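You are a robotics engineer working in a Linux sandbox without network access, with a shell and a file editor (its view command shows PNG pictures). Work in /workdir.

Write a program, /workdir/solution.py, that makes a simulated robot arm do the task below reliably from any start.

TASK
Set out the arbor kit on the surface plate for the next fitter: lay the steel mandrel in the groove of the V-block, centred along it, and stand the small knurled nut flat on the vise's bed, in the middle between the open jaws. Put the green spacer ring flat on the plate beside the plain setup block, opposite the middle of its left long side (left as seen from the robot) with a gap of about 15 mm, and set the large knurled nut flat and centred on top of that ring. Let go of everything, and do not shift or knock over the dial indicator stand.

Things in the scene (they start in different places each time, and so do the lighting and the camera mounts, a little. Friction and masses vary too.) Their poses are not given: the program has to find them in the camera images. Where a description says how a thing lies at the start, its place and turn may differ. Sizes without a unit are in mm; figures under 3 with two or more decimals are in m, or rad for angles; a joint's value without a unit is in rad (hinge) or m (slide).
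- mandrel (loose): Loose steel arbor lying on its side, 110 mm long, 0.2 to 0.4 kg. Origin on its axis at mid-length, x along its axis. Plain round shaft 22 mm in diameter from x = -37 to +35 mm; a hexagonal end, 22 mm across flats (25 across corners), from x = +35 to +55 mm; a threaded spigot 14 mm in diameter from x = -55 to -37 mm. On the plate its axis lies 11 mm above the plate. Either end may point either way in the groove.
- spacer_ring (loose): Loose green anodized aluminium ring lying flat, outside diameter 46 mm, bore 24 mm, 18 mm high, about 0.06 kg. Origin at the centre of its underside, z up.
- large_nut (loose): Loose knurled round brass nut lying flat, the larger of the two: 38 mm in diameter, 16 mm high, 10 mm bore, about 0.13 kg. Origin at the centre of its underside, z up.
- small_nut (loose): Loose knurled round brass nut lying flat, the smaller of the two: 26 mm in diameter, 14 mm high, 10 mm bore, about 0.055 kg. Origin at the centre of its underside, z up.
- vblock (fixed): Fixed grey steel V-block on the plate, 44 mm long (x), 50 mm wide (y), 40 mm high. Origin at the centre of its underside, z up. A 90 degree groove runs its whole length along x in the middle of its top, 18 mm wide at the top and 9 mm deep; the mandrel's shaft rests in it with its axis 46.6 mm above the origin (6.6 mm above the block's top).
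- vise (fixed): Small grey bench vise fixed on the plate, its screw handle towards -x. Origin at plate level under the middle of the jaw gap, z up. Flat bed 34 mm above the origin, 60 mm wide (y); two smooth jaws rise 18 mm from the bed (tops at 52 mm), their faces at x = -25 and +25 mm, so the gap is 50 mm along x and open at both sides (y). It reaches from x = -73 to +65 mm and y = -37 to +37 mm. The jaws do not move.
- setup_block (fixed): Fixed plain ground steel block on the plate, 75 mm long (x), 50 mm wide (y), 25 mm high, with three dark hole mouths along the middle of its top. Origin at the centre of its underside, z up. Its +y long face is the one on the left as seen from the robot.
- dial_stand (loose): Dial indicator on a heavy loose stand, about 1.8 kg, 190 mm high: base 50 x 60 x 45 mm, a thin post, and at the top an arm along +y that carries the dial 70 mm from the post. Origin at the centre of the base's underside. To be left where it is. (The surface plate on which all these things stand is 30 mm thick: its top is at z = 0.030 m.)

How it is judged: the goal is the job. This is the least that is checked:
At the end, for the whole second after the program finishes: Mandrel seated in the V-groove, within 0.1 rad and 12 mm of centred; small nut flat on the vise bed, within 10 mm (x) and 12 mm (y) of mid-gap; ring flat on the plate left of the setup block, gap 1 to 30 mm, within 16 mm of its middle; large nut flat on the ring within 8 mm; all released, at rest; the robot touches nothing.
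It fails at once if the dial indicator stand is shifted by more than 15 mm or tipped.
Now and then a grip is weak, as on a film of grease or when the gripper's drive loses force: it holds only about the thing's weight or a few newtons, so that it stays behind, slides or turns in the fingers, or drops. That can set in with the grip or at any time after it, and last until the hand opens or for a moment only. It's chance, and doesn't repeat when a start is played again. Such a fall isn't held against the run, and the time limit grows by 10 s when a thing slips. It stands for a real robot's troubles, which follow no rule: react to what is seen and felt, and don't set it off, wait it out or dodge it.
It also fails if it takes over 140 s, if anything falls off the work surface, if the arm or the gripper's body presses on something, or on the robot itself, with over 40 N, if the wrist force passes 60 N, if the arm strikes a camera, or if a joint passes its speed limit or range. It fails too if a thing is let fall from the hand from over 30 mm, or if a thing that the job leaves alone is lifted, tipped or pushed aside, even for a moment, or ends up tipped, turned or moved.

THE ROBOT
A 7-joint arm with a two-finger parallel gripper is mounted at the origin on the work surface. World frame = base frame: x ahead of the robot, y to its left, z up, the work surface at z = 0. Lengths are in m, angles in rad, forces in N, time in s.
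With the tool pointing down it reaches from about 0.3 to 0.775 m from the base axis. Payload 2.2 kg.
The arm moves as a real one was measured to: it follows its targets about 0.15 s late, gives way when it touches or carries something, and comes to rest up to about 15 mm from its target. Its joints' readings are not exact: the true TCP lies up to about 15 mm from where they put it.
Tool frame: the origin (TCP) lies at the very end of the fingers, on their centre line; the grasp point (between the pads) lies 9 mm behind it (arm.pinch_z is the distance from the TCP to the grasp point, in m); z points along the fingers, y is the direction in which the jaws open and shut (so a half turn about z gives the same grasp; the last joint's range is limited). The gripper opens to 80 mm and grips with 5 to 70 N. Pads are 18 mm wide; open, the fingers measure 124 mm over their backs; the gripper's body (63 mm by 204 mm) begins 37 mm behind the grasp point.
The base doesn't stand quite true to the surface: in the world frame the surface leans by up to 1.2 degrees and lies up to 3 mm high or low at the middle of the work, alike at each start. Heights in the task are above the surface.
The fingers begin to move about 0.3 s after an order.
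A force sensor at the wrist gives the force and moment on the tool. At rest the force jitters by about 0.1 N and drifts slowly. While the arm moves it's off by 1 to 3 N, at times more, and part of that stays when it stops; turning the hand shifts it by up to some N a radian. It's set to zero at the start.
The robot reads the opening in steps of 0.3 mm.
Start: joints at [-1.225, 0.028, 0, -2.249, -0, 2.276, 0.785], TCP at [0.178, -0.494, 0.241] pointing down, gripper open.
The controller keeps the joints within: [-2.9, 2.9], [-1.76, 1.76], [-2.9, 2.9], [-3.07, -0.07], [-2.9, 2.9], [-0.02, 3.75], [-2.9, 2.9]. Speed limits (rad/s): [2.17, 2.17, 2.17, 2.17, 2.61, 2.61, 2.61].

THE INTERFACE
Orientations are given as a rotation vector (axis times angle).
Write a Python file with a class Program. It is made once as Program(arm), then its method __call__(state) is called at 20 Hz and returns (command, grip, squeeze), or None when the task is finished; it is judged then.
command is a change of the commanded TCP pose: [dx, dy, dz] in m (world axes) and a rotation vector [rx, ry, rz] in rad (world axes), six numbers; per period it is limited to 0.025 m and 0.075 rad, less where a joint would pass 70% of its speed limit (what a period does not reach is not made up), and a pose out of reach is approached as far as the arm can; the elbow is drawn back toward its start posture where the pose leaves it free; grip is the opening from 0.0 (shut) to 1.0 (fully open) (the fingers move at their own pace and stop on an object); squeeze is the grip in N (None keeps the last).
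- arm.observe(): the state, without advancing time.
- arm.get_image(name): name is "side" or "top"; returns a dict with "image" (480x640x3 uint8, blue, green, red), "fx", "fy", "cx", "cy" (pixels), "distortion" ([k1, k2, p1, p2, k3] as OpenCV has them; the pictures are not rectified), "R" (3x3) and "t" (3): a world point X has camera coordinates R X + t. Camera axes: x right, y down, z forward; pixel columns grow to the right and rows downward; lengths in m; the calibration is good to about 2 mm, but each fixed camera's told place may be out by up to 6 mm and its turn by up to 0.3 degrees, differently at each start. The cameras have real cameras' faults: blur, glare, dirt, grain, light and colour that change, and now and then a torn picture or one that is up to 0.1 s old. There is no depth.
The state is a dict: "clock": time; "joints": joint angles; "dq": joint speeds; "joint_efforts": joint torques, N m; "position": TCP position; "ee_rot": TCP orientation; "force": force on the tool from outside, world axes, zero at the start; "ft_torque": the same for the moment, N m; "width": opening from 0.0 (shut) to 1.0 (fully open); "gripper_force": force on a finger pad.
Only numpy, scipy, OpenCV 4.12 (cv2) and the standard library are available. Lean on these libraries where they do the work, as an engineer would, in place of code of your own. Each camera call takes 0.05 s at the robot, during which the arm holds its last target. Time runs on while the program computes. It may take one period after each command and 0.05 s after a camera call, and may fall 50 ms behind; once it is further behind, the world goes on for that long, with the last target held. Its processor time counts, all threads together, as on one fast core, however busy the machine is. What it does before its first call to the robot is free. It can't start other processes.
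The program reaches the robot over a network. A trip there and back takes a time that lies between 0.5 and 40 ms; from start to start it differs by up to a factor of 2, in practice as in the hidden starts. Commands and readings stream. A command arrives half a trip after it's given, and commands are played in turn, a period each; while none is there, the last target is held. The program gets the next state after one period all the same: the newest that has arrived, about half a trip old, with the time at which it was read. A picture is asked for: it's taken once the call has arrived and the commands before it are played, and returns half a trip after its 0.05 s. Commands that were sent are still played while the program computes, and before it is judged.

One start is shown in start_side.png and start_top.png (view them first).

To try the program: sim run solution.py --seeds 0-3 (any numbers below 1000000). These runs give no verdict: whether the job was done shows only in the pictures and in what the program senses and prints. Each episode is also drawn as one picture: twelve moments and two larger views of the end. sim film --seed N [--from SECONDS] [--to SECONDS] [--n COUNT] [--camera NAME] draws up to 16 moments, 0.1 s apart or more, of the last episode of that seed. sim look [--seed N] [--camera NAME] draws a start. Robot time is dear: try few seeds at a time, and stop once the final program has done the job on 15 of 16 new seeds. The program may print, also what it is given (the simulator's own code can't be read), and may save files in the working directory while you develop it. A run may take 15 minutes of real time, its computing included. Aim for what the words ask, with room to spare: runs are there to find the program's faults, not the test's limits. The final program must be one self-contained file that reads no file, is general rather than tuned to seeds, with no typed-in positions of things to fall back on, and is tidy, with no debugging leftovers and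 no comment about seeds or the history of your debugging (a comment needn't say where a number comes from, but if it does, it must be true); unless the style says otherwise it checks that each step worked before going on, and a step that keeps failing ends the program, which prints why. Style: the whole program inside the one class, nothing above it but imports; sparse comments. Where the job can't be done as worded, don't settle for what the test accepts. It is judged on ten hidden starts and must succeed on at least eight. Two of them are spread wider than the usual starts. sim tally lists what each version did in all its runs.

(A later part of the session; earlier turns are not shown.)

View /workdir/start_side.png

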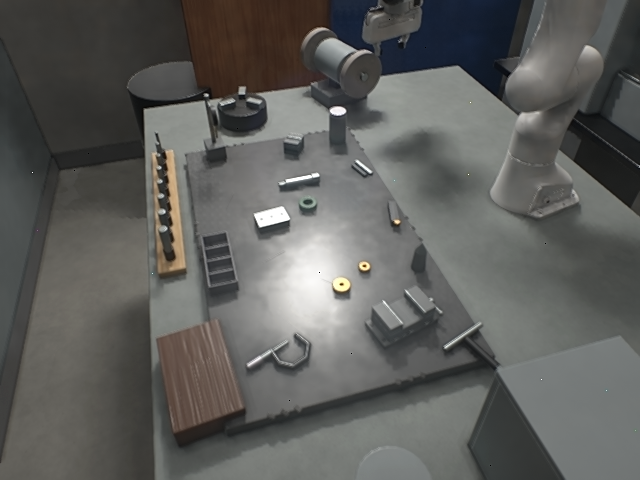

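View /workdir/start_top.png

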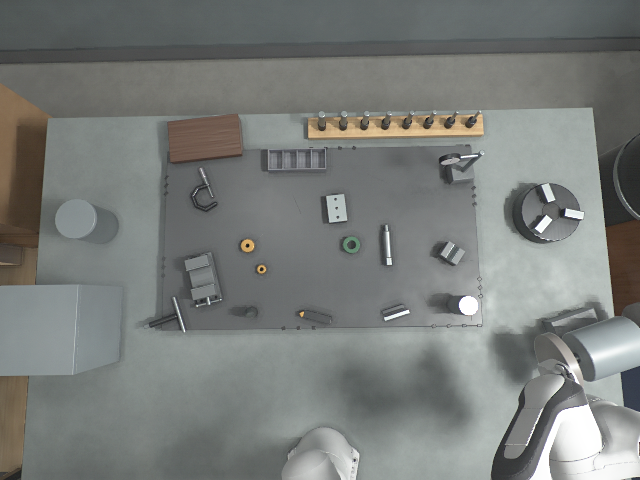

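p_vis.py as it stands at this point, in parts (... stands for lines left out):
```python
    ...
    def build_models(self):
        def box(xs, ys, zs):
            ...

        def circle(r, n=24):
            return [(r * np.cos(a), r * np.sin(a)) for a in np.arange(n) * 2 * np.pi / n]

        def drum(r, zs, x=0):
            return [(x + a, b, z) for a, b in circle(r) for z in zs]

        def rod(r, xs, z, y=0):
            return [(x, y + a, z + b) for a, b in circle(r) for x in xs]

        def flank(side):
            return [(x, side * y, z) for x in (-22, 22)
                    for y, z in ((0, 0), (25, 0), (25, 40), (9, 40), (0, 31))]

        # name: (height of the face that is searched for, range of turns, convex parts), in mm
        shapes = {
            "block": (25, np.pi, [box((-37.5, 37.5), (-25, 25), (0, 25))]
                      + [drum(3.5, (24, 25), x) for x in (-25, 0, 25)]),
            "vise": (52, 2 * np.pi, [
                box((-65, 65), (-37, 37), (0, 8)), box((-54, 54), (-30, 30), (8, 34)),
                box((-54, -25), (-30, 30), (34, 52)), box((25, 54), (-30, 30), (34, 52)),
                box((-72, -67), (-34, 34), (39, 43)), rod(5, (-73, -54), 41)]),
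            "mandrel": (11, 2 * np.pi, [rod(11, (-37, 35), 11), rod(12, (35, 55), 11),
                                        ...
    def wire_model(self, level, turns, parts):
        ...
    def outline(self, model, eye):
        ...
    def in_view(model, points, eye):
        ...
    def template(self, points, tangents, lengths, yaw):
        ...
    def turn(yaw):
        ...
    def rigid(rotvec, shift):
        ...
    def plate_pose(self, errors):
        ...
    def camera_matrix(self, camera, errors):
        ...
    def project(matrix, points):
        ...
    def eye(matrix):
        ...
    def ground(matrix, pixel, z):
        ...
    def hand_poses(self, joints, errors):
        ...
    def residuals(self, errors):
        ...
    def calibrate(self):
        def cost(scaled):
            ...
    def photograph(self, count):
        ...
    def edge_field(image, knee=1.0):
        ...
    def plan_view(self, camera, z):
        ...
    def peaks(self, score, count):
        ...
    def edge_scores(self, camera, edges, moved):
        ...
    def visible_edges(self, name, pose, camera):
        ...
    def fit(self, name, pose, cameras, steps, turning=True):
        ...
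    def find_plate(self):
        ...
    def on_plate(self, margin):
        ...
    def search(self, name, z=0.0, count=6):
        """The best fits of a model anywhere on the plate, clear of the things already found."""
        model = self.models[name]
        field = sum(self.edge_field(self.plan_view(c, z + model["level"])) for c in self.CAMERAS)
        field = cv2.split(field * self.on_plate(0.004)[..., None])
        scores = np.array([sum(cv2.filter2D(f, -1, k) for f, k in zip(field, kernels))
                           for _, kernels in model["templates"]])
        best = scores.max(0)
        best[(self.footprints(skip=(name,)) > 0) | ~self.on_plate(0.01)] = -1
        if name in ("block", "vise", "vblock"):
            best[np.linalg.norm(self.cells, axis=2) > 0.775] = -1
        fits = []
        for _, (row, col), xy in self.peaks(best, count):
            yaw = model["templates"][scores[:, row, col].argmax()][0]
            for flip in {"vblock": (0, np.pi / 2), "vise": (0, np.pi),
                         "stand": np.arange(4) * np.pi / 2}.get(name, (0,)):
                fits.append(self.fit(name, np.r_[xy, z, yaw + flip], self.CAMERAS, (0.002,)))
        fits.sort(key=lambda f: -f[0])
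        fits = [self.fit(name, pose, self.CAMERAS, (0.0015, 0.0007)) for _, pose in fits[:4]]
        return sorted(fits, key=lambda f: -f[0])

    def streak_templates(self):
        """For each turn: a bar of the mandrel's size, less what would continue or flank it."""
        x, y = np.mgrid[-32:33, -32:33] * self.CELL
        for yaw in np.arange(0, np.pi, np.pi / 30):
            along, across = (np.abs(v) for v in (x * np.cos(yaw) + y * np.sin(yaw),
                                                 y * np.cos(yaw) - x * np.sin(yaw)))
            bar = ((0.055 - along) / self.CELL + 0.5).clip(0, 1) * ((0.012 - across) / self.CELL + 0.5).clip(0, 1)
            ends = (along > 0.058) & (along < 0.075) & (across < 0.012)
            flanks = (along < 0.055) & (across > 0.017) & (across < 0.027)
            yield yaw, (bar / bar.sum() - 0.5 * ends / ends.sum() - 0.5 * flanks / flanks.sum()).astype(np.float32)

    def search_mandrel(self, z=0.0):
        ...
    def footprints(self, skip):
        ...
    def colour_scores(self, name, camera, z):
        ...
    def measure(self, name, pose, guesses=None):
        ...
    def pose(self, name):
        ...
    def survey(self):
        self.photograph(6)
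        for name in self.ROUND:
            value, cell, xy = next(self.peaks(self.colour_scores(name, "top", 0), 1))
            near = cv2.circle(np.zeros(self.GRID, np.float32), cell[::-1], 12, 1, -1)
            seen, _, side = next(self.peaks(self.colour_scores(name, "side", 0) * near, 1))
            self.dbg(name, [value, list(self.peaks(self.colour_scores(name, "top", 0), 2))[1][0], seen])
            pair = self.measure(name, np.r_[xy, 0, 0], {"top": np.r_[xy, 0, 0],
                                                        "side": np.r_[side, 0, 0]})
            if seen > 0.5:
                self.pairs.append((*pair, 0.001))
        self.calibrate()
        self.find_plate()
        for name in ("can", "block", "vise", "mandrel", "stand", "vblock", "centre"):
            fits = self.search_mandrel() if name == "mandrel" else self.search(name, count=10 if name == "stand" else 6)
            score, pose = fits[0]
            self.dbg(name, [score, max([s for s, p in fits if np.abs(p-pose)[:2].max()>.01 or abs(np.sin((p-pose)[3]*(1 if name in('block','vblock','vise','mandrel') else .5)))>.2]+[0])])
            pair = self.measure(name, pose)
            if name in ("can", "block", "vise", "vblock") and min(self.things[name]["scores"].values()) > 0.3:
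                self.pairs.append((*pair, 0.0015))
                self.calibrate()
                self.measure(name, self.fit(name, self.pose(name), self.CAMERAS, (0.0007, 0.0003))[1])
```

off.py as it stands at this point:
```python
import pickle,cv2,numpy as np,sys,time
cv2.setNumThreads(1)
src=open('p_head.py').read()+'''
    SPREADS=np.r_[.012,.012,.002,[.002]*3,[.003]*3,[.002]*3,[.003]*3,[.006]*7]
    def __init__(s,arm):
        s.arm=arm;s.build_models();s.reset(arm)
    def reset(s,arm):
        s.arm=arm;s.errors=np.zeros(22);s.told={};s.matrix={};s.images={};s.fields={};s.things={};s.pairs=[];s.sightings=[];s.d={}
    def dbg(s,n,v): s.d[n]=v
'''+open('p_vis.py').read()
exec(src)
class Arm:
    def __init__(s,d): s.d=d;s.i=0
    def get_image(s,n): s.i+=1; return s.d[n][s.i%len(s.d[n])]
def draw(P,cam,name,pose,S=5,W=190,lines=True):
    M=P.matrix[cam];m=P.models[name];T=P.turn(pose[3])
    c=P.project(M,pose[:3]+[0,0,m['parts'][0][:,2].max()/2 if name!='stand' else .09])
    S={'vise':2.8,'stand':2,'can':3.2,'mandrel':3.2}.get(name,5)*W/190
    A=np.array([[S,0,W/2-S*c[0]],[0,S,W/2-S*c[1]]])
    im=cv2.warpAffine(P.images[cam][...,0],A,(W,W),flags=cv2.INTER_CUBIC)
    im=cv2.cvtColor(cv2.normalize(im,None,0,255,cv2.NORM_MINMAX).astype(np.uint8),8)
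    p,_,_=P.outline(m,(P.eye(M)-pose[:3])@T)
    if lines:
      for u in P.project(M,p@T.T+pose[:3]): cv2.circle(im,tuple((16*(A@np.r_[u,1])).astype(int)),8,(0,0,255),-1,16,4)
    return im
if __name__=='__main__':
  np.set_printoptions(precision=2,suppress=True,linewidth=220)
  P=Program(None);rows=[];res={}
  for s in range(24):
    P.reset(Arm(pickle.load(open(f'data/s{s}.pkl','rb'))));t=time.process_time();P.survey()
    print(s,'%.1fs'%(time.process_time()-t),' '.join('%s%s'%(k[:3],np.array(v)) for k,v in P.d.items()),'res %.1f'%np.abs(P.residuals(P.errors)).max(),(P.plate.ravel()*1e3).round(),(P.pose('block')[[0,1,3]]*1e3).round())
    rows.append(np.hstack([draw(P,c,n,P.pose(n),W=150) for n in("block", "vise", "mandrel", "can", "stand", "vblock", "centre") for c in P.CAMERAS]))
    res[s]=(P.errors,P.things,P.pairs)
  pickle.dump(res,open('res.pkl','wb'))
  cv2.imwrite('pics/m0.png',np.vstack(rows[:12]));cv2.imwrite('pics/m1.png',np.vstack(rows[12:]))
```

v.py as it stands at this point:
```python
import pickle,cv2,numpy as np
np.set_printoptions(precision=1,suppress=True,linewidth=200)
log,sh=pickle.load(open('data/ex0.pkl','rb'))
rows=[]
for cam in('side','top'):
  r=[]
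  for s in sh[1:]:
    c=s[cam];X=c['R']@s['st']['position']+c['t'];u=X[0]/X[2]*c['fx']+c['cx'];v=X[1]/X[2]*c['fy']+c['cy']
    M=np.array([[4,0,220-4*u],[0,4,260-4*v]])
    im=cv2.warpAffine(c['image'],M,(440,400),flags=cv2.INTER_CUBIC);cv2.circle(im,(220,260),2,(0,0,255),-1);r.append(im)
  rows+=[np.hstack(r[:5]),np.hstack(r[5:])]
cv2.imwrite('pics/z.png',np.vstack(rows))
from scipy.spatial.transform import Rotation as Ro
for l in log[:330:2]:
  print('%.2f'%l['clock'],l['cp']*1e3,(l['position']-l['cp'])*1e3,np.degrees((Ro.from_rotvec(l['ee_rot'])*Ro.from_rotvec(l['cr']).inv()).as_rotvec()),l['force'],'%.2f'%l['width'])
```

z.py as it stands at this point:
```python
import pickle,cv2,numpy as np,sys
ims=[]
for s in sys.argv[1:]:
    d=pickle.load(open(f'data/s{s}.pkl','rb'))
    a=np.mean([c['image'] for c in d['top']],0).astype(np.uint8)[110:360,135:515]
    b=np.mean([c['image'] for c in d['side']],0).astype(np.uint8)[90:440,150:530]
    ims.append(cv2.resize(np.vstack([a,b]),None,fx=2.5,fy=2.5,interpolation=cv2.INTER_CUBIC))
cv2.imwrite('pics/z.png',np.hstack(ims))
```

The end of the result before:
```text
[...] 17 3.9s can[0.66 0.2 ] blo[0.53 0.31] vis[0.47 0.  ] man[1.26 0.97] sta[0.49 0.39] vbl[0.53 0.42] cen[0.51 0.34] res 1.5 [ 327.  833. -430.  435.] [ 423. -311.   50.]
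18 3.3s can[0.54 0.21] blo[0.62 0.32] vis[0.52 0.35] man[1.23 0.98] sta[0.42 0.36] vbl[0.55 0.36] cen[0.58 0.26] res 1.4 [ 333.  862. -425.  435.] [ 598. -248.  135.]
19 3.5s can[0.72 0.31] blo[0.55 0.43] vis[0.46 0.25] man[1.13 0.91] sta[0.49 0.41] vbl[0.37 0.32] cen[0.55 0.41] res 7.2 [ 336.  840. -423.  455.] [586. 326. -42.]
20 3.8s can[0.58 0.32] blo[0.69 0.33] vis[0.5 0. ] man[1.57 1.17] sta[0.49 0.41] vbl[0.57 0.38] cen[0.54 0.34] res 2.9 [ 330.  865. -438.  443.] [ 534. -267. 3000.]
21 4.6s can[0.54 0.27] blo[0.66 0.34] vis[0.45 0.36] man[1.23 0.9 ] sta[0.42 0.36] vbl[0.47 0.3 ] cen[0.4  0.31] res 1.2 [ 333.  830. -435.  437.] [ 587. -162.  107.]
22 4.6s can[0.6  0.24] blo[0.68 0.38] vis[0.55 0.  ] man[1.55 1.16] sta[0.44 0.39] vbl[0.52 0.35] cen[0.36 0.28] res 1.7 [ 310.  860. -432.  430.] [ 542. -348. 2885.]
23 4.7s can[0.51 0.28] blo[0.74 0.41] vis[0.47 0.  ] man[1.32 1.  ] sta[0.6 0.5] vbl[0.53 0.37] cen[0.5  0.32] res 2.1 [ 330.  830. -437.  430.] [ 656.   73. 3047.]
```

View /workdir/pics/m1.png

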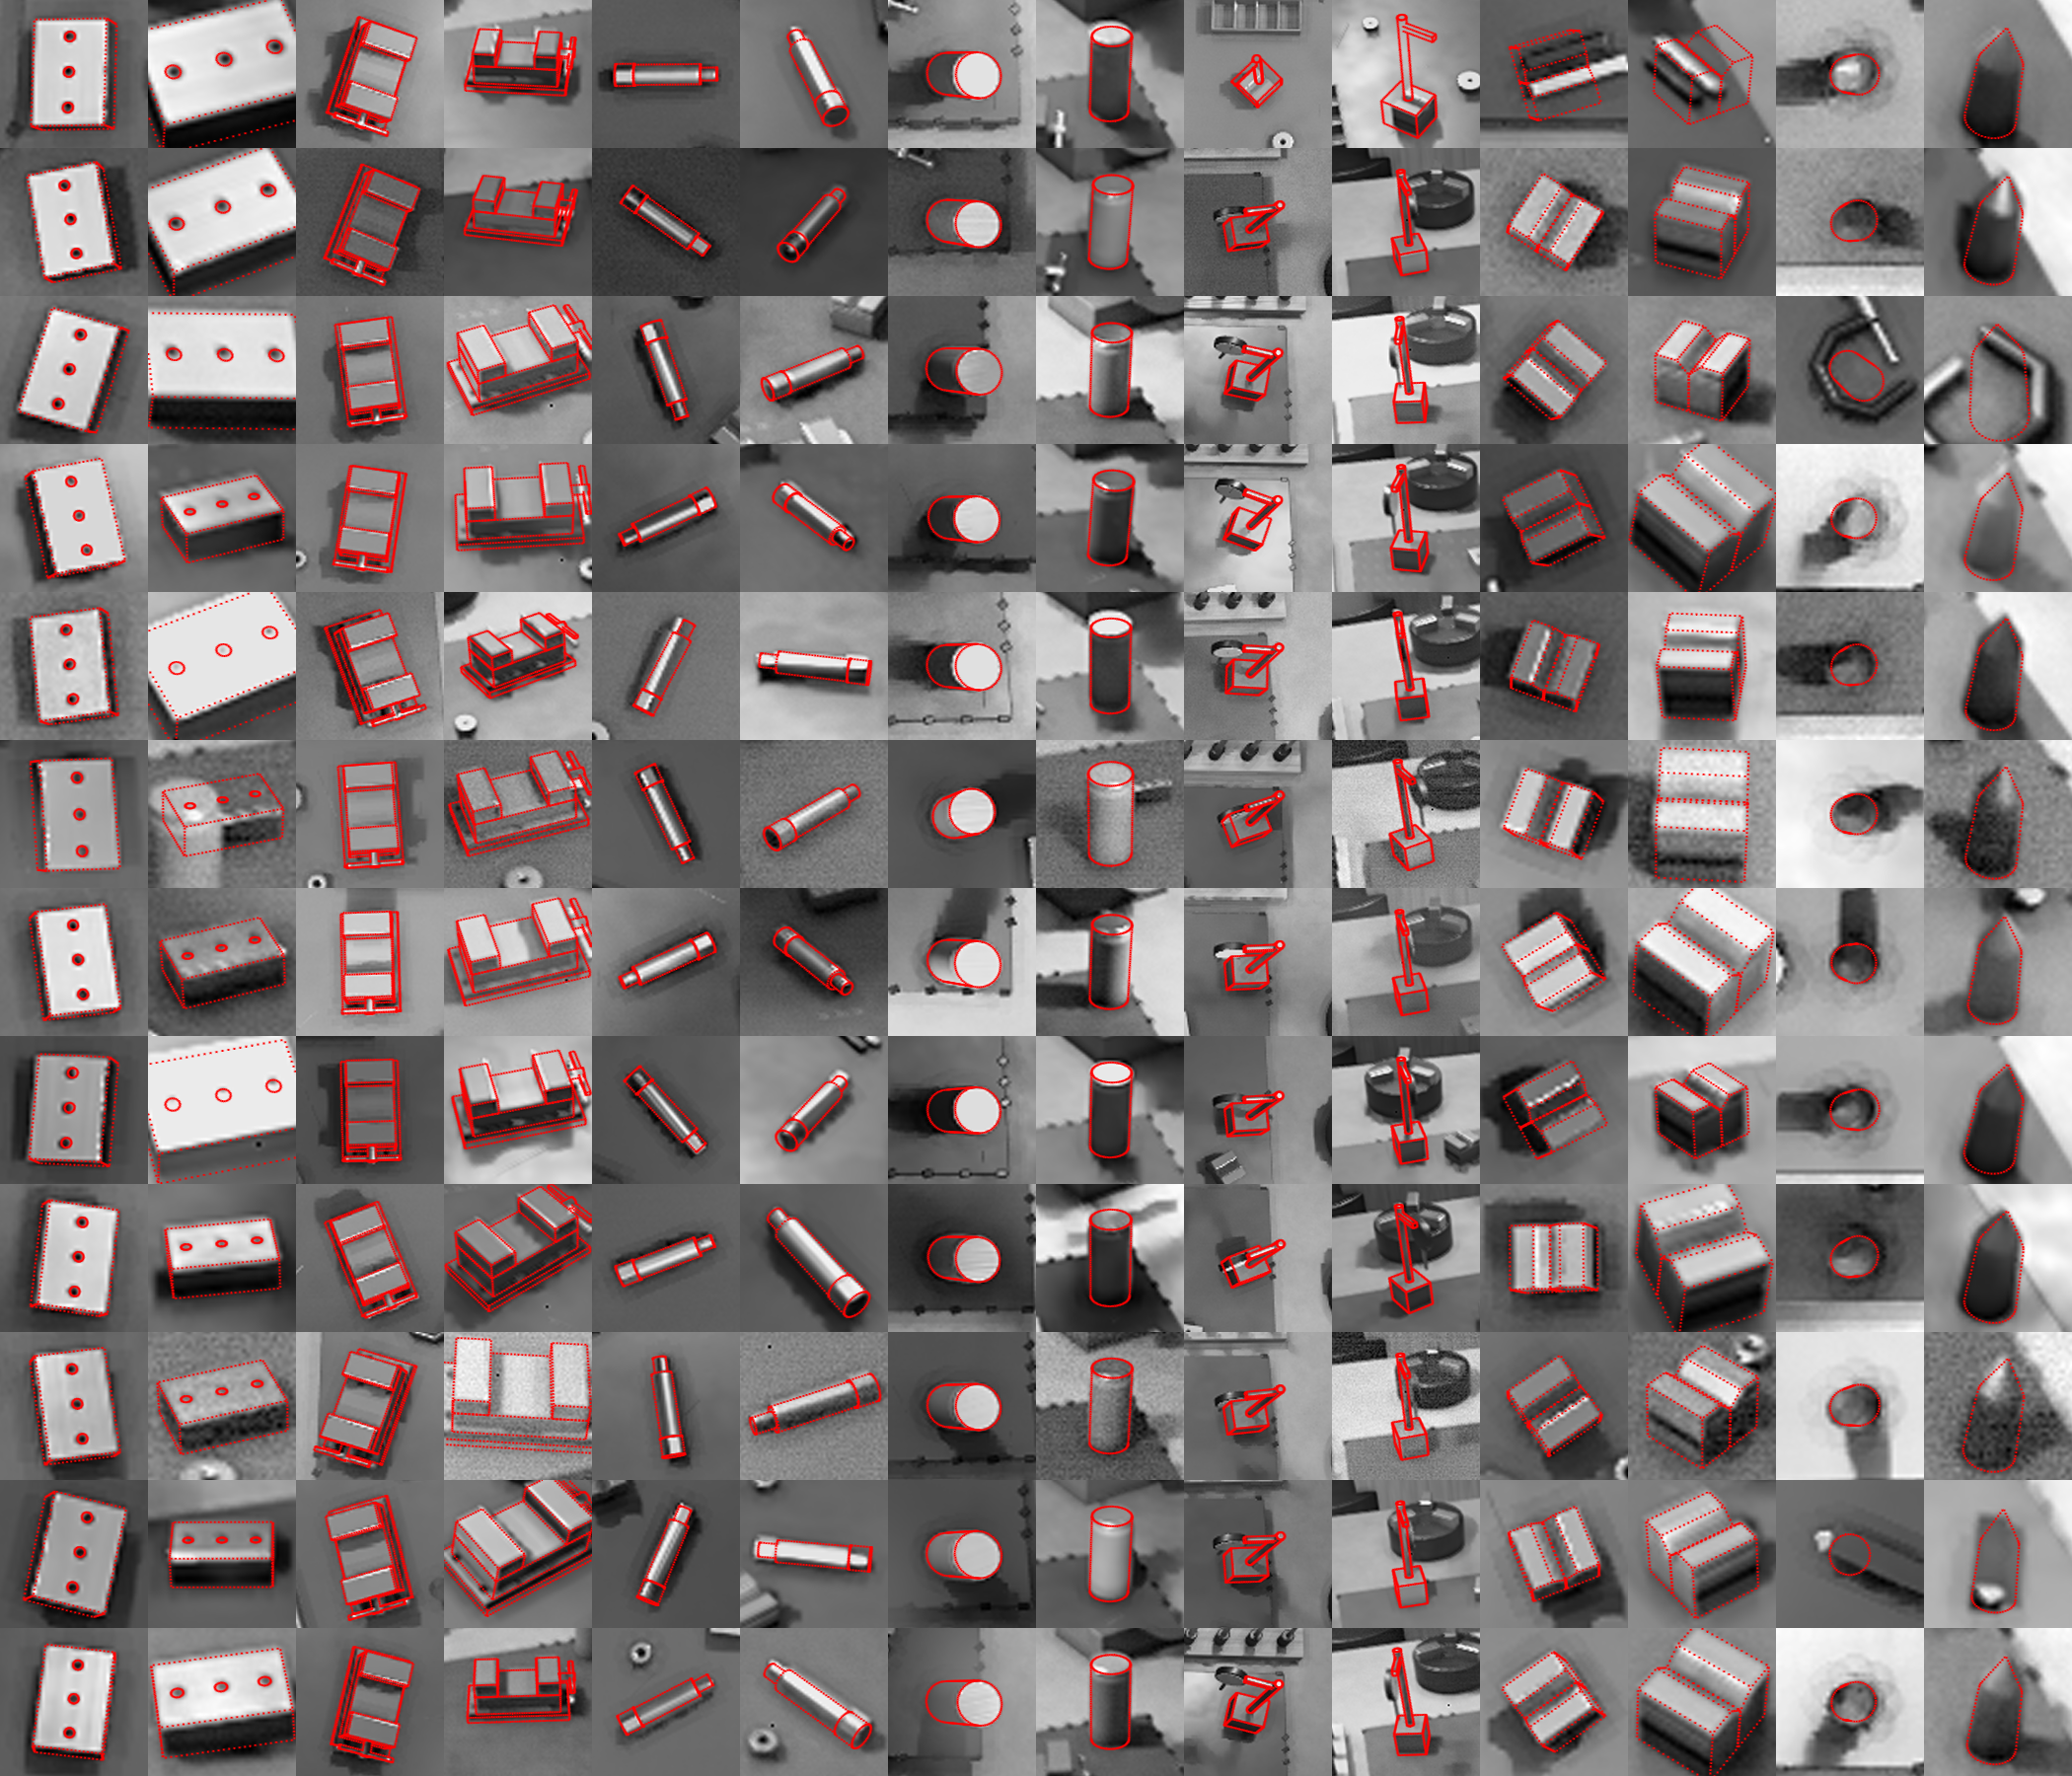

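```bash
cd /workdir; python3 - <<'E'
s=open('p_vis.py').read()
s=s.replace('''        def rod(r, xs, z, y=0):
            return [(x, y + a, z + b) for a, b in circle(r) for x in xs]''','''        def rod(r, xs, z, n=24):
            return [(x, a, z + b) for a, b in circle(r, n) for x in xs]''')
s=s.replace("rod(12, (35, 55), 11)","rod(12.7, (35, 55), 11, 6)")
s=s.replace('''            "can":''','''            "post": (45, 0, [drum(6, (45, 190))]),
            "can":''')
s=s.replace('''    def streak_templates(''','''    def search_upright(self, name):
        """Tall round things are tried in perspective at every place, one tile at a time."""
        best = np.full(self.GRID, -1, np.float32)
        free = (self.footprints(skip=(name,)) == 0) & self.on_plate(0.01)
        for row in range(0, self.GRID[0], 48):
            for col in range(0, self.GRID[1], 48):
                tile = np.s_[row:row + 48:2, col:col + 48:2]
                places = np.pad(self.cells[tile][free[tile]], ((0, 0), (0, 1)))
                if len(places):
                    middle, total = places.mean(0), 0
                    for camera in self.CAMERAS:
                        points, tangents, lengths = (e[::3] for e in self.outline(
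                            self.models[name], self.eye(self.matrix[camera]) - middle))
                        total = total + self.edge_scores(
                            camera, (points + middle, tangents, lengths), points + places[:, None])
                    best[tile][free[tile]] = total
        fits = [self.fit(name, np.r_[xy, 0, 0], self.CAMERAS, (0.0015, 0.0007))
                for _, _, xy in self.peaks(best, 12)]
        return sorted(fits, key=lambda f: -f[0])

    def search_stand(self):
        fits = [self.fit("stand", np.r_[post[:3], yaw], self.CAMERAS, (0.002,))
                for _, post in self.search_upright("post")[:3] for yaw in np.arange(16) * np.pi / 8]
        return sorted(fits, key=lambda f: -f[0])

    def streak_templates(''')
s=s.replace('''{"vblock": (0, np.pi / 2), "vise": (0, np.pi),
                         "stand": np.arange(4) * np.pi / 2}''','''{"vblock": (0, np.pi / 2), "vise": (0, np.pi)}''')
s=s.replace('''("can", "block", "vise", "mandrel", "stand", "vblock", "centre"):
            fits = self.search_mandrel() if name == "mandrel" else self.search(name, count=10 if name == "stand" else 6)''','''("can", "block", "stand", "vise", "vblock", "mandrel", "centre"):
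            fits = (self.search_mandrel() if name == "mandrel" else self.search_stand() if name == "stand"
                    else self.search_upright(name) if name in ("can", "centre") else self.search(name))''')
open('p_vis.py','w').write(s)
E
export OMP_NUM_THREADS=1 OPENBLAS_NUM_THREADS=1; python3 off.py | sed 's/rin.*can/can/'
cat > tune.py <<'E'
from off import *
from multiprocessing import Pool
res=pickle.load(open('res.pkl','rb'));Ps=[]
import copy
P0=Program(None)
for s in range(24):
    P=copy.copy(P0);P.reset(Arm(pickle.load(open(f'data/s{s}.pkl','rb'))));P.errors,P.things,P.pairs=res[s];P.photograph(5);Ps.append(P)
def box(xs, ys, zs): return [(x, y, z) for x in xs for y in ys for z in zs]
def circle(r, n=24): return [(r * np.cos(a), r * np.sin(a)) for a in np.arange(n) * 2 * np.pi / n]
def drum(r, zs, x=0): return [(x + a, b, z) for a, b in circle(r) for z in zs]
def rod(r, xs, z, n=24): return [(x, a, z + b) for a, b in circle(r, n) for x in xs]
def flank(side): return [(x, side * y, z) for x in (-22, 22) for y, z in ((0, 0), (25, 0), (25, 40), (9, 40), (0, 31))]
J={'vise':([8,54,54,54,54,70,34,41,2.5,5,30,65],lambda h,a,b,c,d,e,f,g,r,r2,w,L:[box((-L, 65), (-37, 37), (0, h)), box((-a, b), (-30, 30), (h, 34)),box((-c, -25), (-w, w), (34, 52)), box((25, d), (-w, w), (34, 52)),box((-e-r, -e+r), (-f, f), (g-r, g+r)), rod(r2, (-73, -c), g)]),
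'can':([23,100],lambda r,h:[drum(r,(0,h))]),
'centre':([14,12,45,72],lambda a,b,c,d:[drum(a,(0,))+drum(b,(c,))+[(0,0,d)]]),
'stand':([6,175,4,50],lambda r,h,t,l:[box((-25, 25), (-30, 30), (0, 45)), drum(r, (45, 190)),box((-t,t), (0, l), (h-t, h+t))]),
'vblock':([16,24,21],lambda a,b,l:[flank(1),flank(-1),box((-l,l),(-25.05,25.05),(a,b))]),
'block':([3.5,25],lambda r,x0:[box((-37.5, 37.5), (-25, 25), (0, 25))]+ [drum(r, (24, 25), x) for x in (-x0, 0, x0)])}
def job(n):
    p,f=J[n];p=np.array(p,float);poses=[P.pose(n) for P in Ps]
    def ev(p):
        m=P0.wire_model(P0.models[n]['level']*1e3,0,f(*p));P0.models[n]=m
        return np.mean([P.fit(n,q,P.CAMERAS,(.0007,))[0] for P,q in zip(Ps,poses)])
    b=b0=ev(p)
    for st in(4,2,2,1,1,.5):
        for i in range(len(p)):
            for sg in(1,-1):
                q=p.copy();q[i]+=sg*st
                if q[i]<=0: continue
                v=ev(q)
                if v>b:b,p=v,q;break
    return n,b0,b,p
for r in Pool(4).map(job,list(J)):print(r)
E
python3 tune.py
```

```text
Traceback (most recent call last):
  File "/workdir/off.py", line 28, in <module>
    P=Program(None);rows=[];res={}
  File "<string>", line 28, in __init__
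  File "<string>", line 71, in build_models
  File "<string>", line 94, in wire_model
  File "<string>", line 122, in template
ValueError: zero-size array to reduction operation maximum which has no identity
Traceback (most recent call last):
  File "/workdir/tune.py", line 5, in <module>
    P0=Program(None)
  File "<string>", line 28, in __init__
  File "<string>", line 71, in build_models
  File "<string>", line 94, in wire_model
  File "<string>", line 122, in template
ValueError: zero-size array to reduction operation maximum which has no identity
```

```bash
cd /workdir; sed -i 's/"post": (45, 0/"post": (190, 0/' p_vis.py; export OMP_NUM_THREADS=1 OPENBLAS_NUM_THREADS=1; python3 off.py | sed 's/rin.*can/can/'; time python3 tune.py
```

```text
0 4.5s can[0.63 0.31] blo[0.74 0.29] sta[0.24 0.18] vis[0.47 0.  ] vbl[0.47 0.24] man[1.38 1.03] cen[0.49 0.4 ] res 1.1 [ 330.  835. -432.  434.] [ 467.  253. 2833.]
1 3.4s can[0.58 0.31] blo[0.71 0.36] sta[0.47 0.38] vis[0.53 0.  ] vbl[0.48 0.3 ] man[1.09 0.92] cen[0.46 0.36] res 0.7 [ 328.  860. -420.  437.] [525. 361.  17.]
2 3.2s can[0.65 0.31] blo[0.68 0.32] sta[0.46 0.39] vis[0.27 0.  ] vbl[0.51 0.3 ] man[1.05 0.8 ] cen[0.51 0.34] res 4.4 [ 340.  840. -427.  435.] [ 547.  -99. 2917.]
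3 3.2s can[0.66 0.37] blo[0.76 0.32] sta[0.51 0.47] vis[0.46 0.  ] vbl[0.46 0.26] man[1.25 0.96] cen[0.53 0.29] res 1.9 [ 332.  832. -438.  432.] [484. 193.   8.]
4 3.5s can[0.59 0.32] blo[0.65 0.29] sta[0.44 0.36] vis[0.44 0.  ] vbl[0.52 0.29] man[1.26 0.99] cen[0.54 0.34] res 1.7 [ 330.  860. -433.  430.] [624. -69. -28.]
5 3.8s can[0.63 0.35] blo[0.62 0.35] sta[0.38 0.35] vis[0.5 0. ] vbl[0.39 0.27] man[1.17 0.9 ] cen[0.59 0.37] res 2.6 [ 332.  835. -422.  440.] [ 470. -340. 2967.]
6 3.6s can[0.56 0.25] blo[0.59 0.42] sta[0.36 0.32] vis[0.42 0.33] vbl[0.52 0.38] man[1.28 0.96] cen[0.46 0.33] res 1.8 [ 328.  860. -432.  430.] [ 401. -342.  207.]
7 3.4s can[0.59 0.37] blo[0.77 0.35] sta[0.54 0.46] vis[0.49 0.  ] vbl[0.47 0.3 ] man[1.4  1.02] cen[0.47 0.4 ] res 1.2 [ 317.  863. -433.  430.] [ 595.  232. 3000.]
8 3.4s can[0.61 0.29] blo[0.64 0.33] sta[0.47 0.38] vis[0.49 0.  ] vbl[0.43 0.3 ] man[1.27 1.13] cen[0.53 0.47] res 2.4 [ 327.  860. -433.  443.] [ 515. -358. 2987.]
9 3.6s can[0.53 0.35] blo[0.69 0.  ] sta[0.42 0.4 ] vis[0.41 0.  ] vbl[0.46 0.24] man[1.24 0.97] cen[0.46 0.35] res 1.9 [ 334.  867. -430.  436.] [ 592.  322. 2875.]
10 3.1s can[0.6  0.27] blo[0.68 0.38] sta[0.51 0.43] vis[0.42 0.  ] vbl[0.49 0.32] man[1.24 0.97] cen[0.46 0.42] res 1.9 [ 330.  862. -433.  435.] [ 578.  386. 3035.]
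11 3.0s can[0.58 0.3 ] blo[0.65 0.35] sta[0.46 0.4 ] vis[0.49 0.  ] vbl[0.49 0.32] man[1.4  1.19] cen[0.38 0.33] res 2.4 [ 330.  862. -435.  430.] [ 502. -348.   -8.]
12 2.9s can[0.56 0.37] blo[0.74 0.29] sta[0.52 0.45] vis[0.42 0.  ] vbl[0.55 0.26] man[1.28 1.05] cen[0.52 0.42] res 1.5 [ 328.  863. -440.  453.] [563. 389.  28.]
13 2.9s can[0.62 0.31] blo[0.75 0.35] sta[0.43 0.39] vis[0.37 0.  ] vbl[0.44 0.31] man[1.25 1.01] cen[0.42 0.31] res 1.5 [ 330.  833. -433.  435.] [621. 283. 192.]
14 2.8s can[0.52 0.31] blo[0.71 0.35] sta[0.52 0.45] vis[0.5 0. ] vbl[0.48 0.29] man[1.24 0.96] cen[0.37 0.35] res 1.9 [ 332.  863. -426.  445.] [ 476.  310. 2877.]
15 2.8s can[0.65 0.32] blo[0.65 0.29] sta[0.53 0.47] vis[0.49 0.26] vbl[0.52 0.3 ] man[1.31 1.06] cen[0.43 0.38] res 2.5 [ 330.  830. -428.  450.] [ 580. -295.  200.]
16 3.2s can[0.56 0.5 ] blo[0.64 0.5 ] sta[0.48 0.43] vis[0.39 0.  ] vbl[0.55 0.48] man[1.18 0.83] cen[0.47 0.29] res 2.9 [ 328.  830. -439.  443.] [568. 314. 115.]
17 3.0s can[0.67 0.31] blo[0.54 0.31] sta[0.48 0.39] vis[0.47 0.  ] vbl[0.53 0.42] man[1.26 0.95] cen[0.51 0.34] res 1.5 [ 327.  833. -430.  435.] [ 423. -311.   50.]
18 2.9s can[0.54 0.28] blo[0.63 0.32] sta[0.42 0.35] vis[0.52 0.36] vbl[0.55 0.38] man[1.26 1.  ] cen[0.58 0.46] res 1.3 [ 333.  862. -425.  435.] [ 598. -248.  142.]
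19 3.0s can[0.72 0.42] blo[0.55 0.43] sta[0.48 0.41] vis[0.46 0.25] vbl[0.37 0.33] man[1.14 0.9 ] cen[0.54 0.42] res 7.2 [ 336.  840. -423.  455.] [586. 326. -42.]
20 3.1s can[0.58 0.34] blo[0.69 0.33] sta[0.48 0.4 ] vis[0.5 0. ] vbl[0.57 0.39] man[1.58 1.15] cen[0.54 0.35] res 2.8 [ 330.  865. -438.  443.] [ 534. -267. 3000.]
21 3.5s can[0.54 0.33] blo[0.66 0.34] sta[0.41 0.35] vis[0.45 0.36] vbl[0.47 0.3 ] man[1.24 0.88] cen[0.4  0.31] res 1.2 [ 333.  830. -435.  437.] [ 587. -162.  100.]
22 3.1s can[0.6  0.36] blo[0.69 0.38] sta[0.44 0.39] vis[0.55 0.  ] vbl[0.52 0.35] man[1.56 1.15] cen[0.4  0.36] res 1.7 [ 310.  860. -432.  430.] [ 542. -349. 2893.]
23 3.2s can[0.51 0.31] blo[0.74 0.41] sta[0.57 0.5 ] vis[0.47 0.  ] vbl[0.53 0.23] man[1.3  1.04] cen[0.5  0.35] res 2.1 [ 330.  830. -437.  430.] [ 656.   73. 3047.]
multiprocessing.pool.RemoteTraceback: 
"""
Traceback (most recent call last):
  File "/workdir/tune.py", line 30, in job
    v=ev(q)
  File "/workdir/tune.py", line 22, in ev
    m=P0.wire_model(P0.models[n]['level']*1e3,0,f(*p));P0.models[n]=m
  File "<string>", line 94, in wire_model
  File "<string>", line 122, in template
ValueError: zero-size array to reduction operation maximum which has no identity
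"""

The above exception was the direct cause of the following exception:

Traceback (most recent call last):
  File "/workdir/tune.py", line 33, in <module>
    for r in Pool(4).map(job,list(J)):print(r)
             ~~~~~~~~~~~^^^^^^^^^^^^^
ValueError: zero-size array to reduction operation maximum which has no identity

real	0m25.843s
user	0m34.682s
sys	0m1.810s
```

```bash
cd /workdir; sed -i "s/^def job(n):/P0.template=lambda *a:0\ndef job(n):/" tune.py; export OMP_NUM_THREADS=1 OPENBLAS_NUM_THREADS=1; python3 tune.py
cat > v2.py <<'E'
from off import *
log,sh=pickle.load(open('data/ex0.pkl','rb'))
P=Program(None);P.reset(Arm(pickle.load(open('data/s0.pkl','rb'))));P.photograph(1)
rows=[]
for cam,h,S in(('top',.3,7),('side',.3,7),('side',.015,9)):
  r=[]
  for i in (1,4,7,8,10):
    s=sh[i];T=P.hand_poses(s['st']['joints'],P.errors)[0]
    f=lambda p:P.project(P.matrix[cam],np.array(p)@T[:3,:3].T+T[:3,3])
    u,v=f([0,0,-h]);A=np.array([[S,0,210-S*u],[0,S,210-S*v]])
    im=cv2.warpAffine(s[cam]['image'],A,(420,420),flags=cv2.INTER_CUBIC)
    pts=[(.04*np.cos(a),.04*np.sin(a),-h) for a in np.arange(36)*np.pi/18] if h>.1 else [(x,sg*(y+s['st']['width']*.04),z) for x in(-.009,.009) for y in (0,.008) for z in(0,-.018) for sg in(1,-1)]
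    for p in pts: cv2.circle(im,tuple((A@np.r_[f(p),1]).astype(int)),2,(0,0,255),-1)
    r.append(im)
  rows.append(np.hstack(r))
cv2.imwrite('pics/z.png',np.vstack(rows))
E
python3 v2.py
```

View /workdir/pics/z.png

```text
multiprocessing.pool.RemoteTraceback: 
"""
Traceback (most recent call last):
  File "/workdir/tune.py", line 31, in job
    v=ev(q)
  File "/workdir/tune.py", line 23, in ev
    m=P0.wire_model(P0.models[n]['level']*1e3,0,f(*p));P0.models[n]=m
  File "<string>", line 80, in wire_model
  File "scipy/spatial/_qhull.pyx", line 2492, in scipy.spatial._qhull.ConvexHull.__init__
  File "scipy/spatial/_qhull.pyx", line 356, in scipy.spatial._qhull._Qhull.__init__
scipy.spatial._qhull.QhullError: QH6154 Qhull precision error: Initial simplex is flat (facet 1 is coplanar with the interior point)

While executing:  | qhull i Qt
Options selected for Qhull 2020.2.r 2020/08/31:
  run-id 734146283  incidence  Qtriangulate  _pre-merge  _zero-centrum
  _max-width 0.05  Error-roundoff 3.5e-17  _one-merge 2.4e-16
  _near-inside 1.2e-15  Visible-distance 7e-17  U-max-coplanar 7e-17
  Width-outside 1.4e-16  _wide-facet 4.2e-16  _maxoutside 2.8e-16

precision problems (corrected unless 'Q0' or an error)
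      2 degenerate hyperplanes recomputed with gaussian elimination
      2 nearly singular or axis-parallel hyperplanes
      2 zero divisors during back substitute
      3 zero divisors during gaussian elimination

The input to qhull appears to be less than 3 dimensional, or a
computation has overflowed.

Qhull could not construct a clearly convex simplex from points:
- p1(v4): -0.021 -0.025  0.02
- p2(v3): -0.021 0.025  0.02
- p4(v2): 0.021 -0.025  0.02
- p0(v1): -0.021 -0.025  0.02

The center point is coplanar with a facet, or a vertex is coplanar
with a neighboring facet.  The maximum round off error for
computing distances is 3.5e-17.  The center point, facets and distances
to the center point are as follows:

center point  -0.0105 -0.01252     0.02

facet p2 p4 p0 distance=    0
facet p1 p4 p0 distance= -0.013
facet p1 p2 p0 distance= -0.011
facet p1 p2 p4 distance=    0

These points either have a maximum or minimum x-coordinate, or
they maximize the determinant for k coordinates.  Trial points
are first selected from points that maximize a coordinate.

The min and max coordinates for each dimension are:
  0:    -0.021     0.021  difference= 0.042
  1:  -0.02505   0.02505  difference= 0.0501
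  2:      0.02      0.02  difference=    0

If the input should be full dimensional, you have several options that
may determine an initial simplex:
  - use 'QJ'  to joggle the input and make it full dimensional
  - use 'QbB' to scale the points to the unit cube
  - use 'QR0' to randomly rotate the input for different maximum points
  - use 'Qs'  to search all points for the initial simplex
  - use 'En'  to specify a maximum roundoff error less than 3.5e-17.
  - trace execution with 'T3' to see the determinant for each point.

If the input is lower dimensional:
  - use 'QJ' to joggle the input and make it full dimensional
  - use 'Qbk:0Bk:0' to delete coordinate k from the input.  You should
    pick the coordinate with the least range.  The hull will have the
    correct topology.
  - determine the flat containing the points, rotate the points
    into a coordinate plane, and delete the other coordinates.
  - add one or more points to make the input full dimensional.

"""

The above exception was the direct cause of the following exception:

Traceback (most recent call last):
  File "/workdir/tune.py", line 34, in <module>
    for r in Pool(4).map(job,list(J)):print(r)
             ~~~~~~~~~~~^^^^^^^^^^^^^
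scipy.spatial._qhull.QhullError: QH6154 Qhull precision error: Initial simplex is flat (facet 1 is coplanar with the interior point)

While executing:  | qhull i Qt
Options selected for Qhull 2020.2.r 2020/08/31:
  run-id 734146283  incidence  Qtriangulate  _pre-merge  _zero-centrum
  _max-width 0.05  Error-roundoff 3.5e-17  _one-merge 2.4e-16
  _near-inside 1.2e-15  Visible-distance 7e-17  U-max-coplanar 7e-17
  Width-outside 1.4e-16  _wide-facet 4.2e-16  _maxoutside 2.8e-16

precision problems (corrected unless 'Q0' or an error)
      2 degenerate hyperplanes recomputed with gaussian elimination
      2 nearly singular or axis-parallel hyperplanes
      2 zero divisors during back substitute
      3 zero divisors during gaussian elimination

The input to qhull appears to be less than 3 dimensional, or a
computation has overflowed.

Qhull could not construct a clearly convex simplex from points:
- p1(v4): -0.021 -0.025  0.02
- p2(v3): -0.021 0.025  0.02
- p4(v2): 0.021 -0.025  0.02
- p0(v1): -0.021 -0.025  0.02

The center point is coplanar with a facet, or a vertex is coplanar
with a neighboring facet.  The maximum round off error for
computing distances is 3.5e-17.  The center point, facets and distances
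to the center point are as follows:

center point  -0.0105 -0.01252     0.02

facet p2 p4 p0 distance=    0
facet p1 p4 p0 distance= -0.013
facet p1 p2 p0 distance= -0.011
facet p1 p2 p4 distance=    0

These points either have a maximum or minimum x-coordinate, or
they maximize the determinant for k coordinates.  Trial points
are first selected from points that maximize a coordinate.

The min and max coordinates for each dimension are:
  0:    -0.021     0.021  difference= 0.042
  1:  -0.02505   0.02505  difference= 0.0501
  2:      0.02      0.02  difference=    0

If the input should be full dimensional, you have several options that
may determine an initial simplex:
  - use 'QJ'  to joggle the input and make it full dimensional
  - use 'QbB' to scale the points to the unit cube
  - use 'QR0' to randomly rotate the input for different maximum points
  - use 'Qs'  to search all points for the initial simplex
  - use 'En'  to specify a maximum roundoff error less than 3.5e-17.
  - trace execution with 'T3' to see the determinant for each point.

If the input is lower dimensional:
  - use 'QJ' to joggle the input and make it full dimensional
  - use 'Qbk:0Bk:0' to delete coordinate k from the input.  You should
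    pick the coordinate with the least range.  The hull will have the
    correct topology.
  - determine the flat containing the points, rotate the points
    into a coordinate plane, and delete the other coordinates.
  - add one or more points to make the input full dimensional.
```

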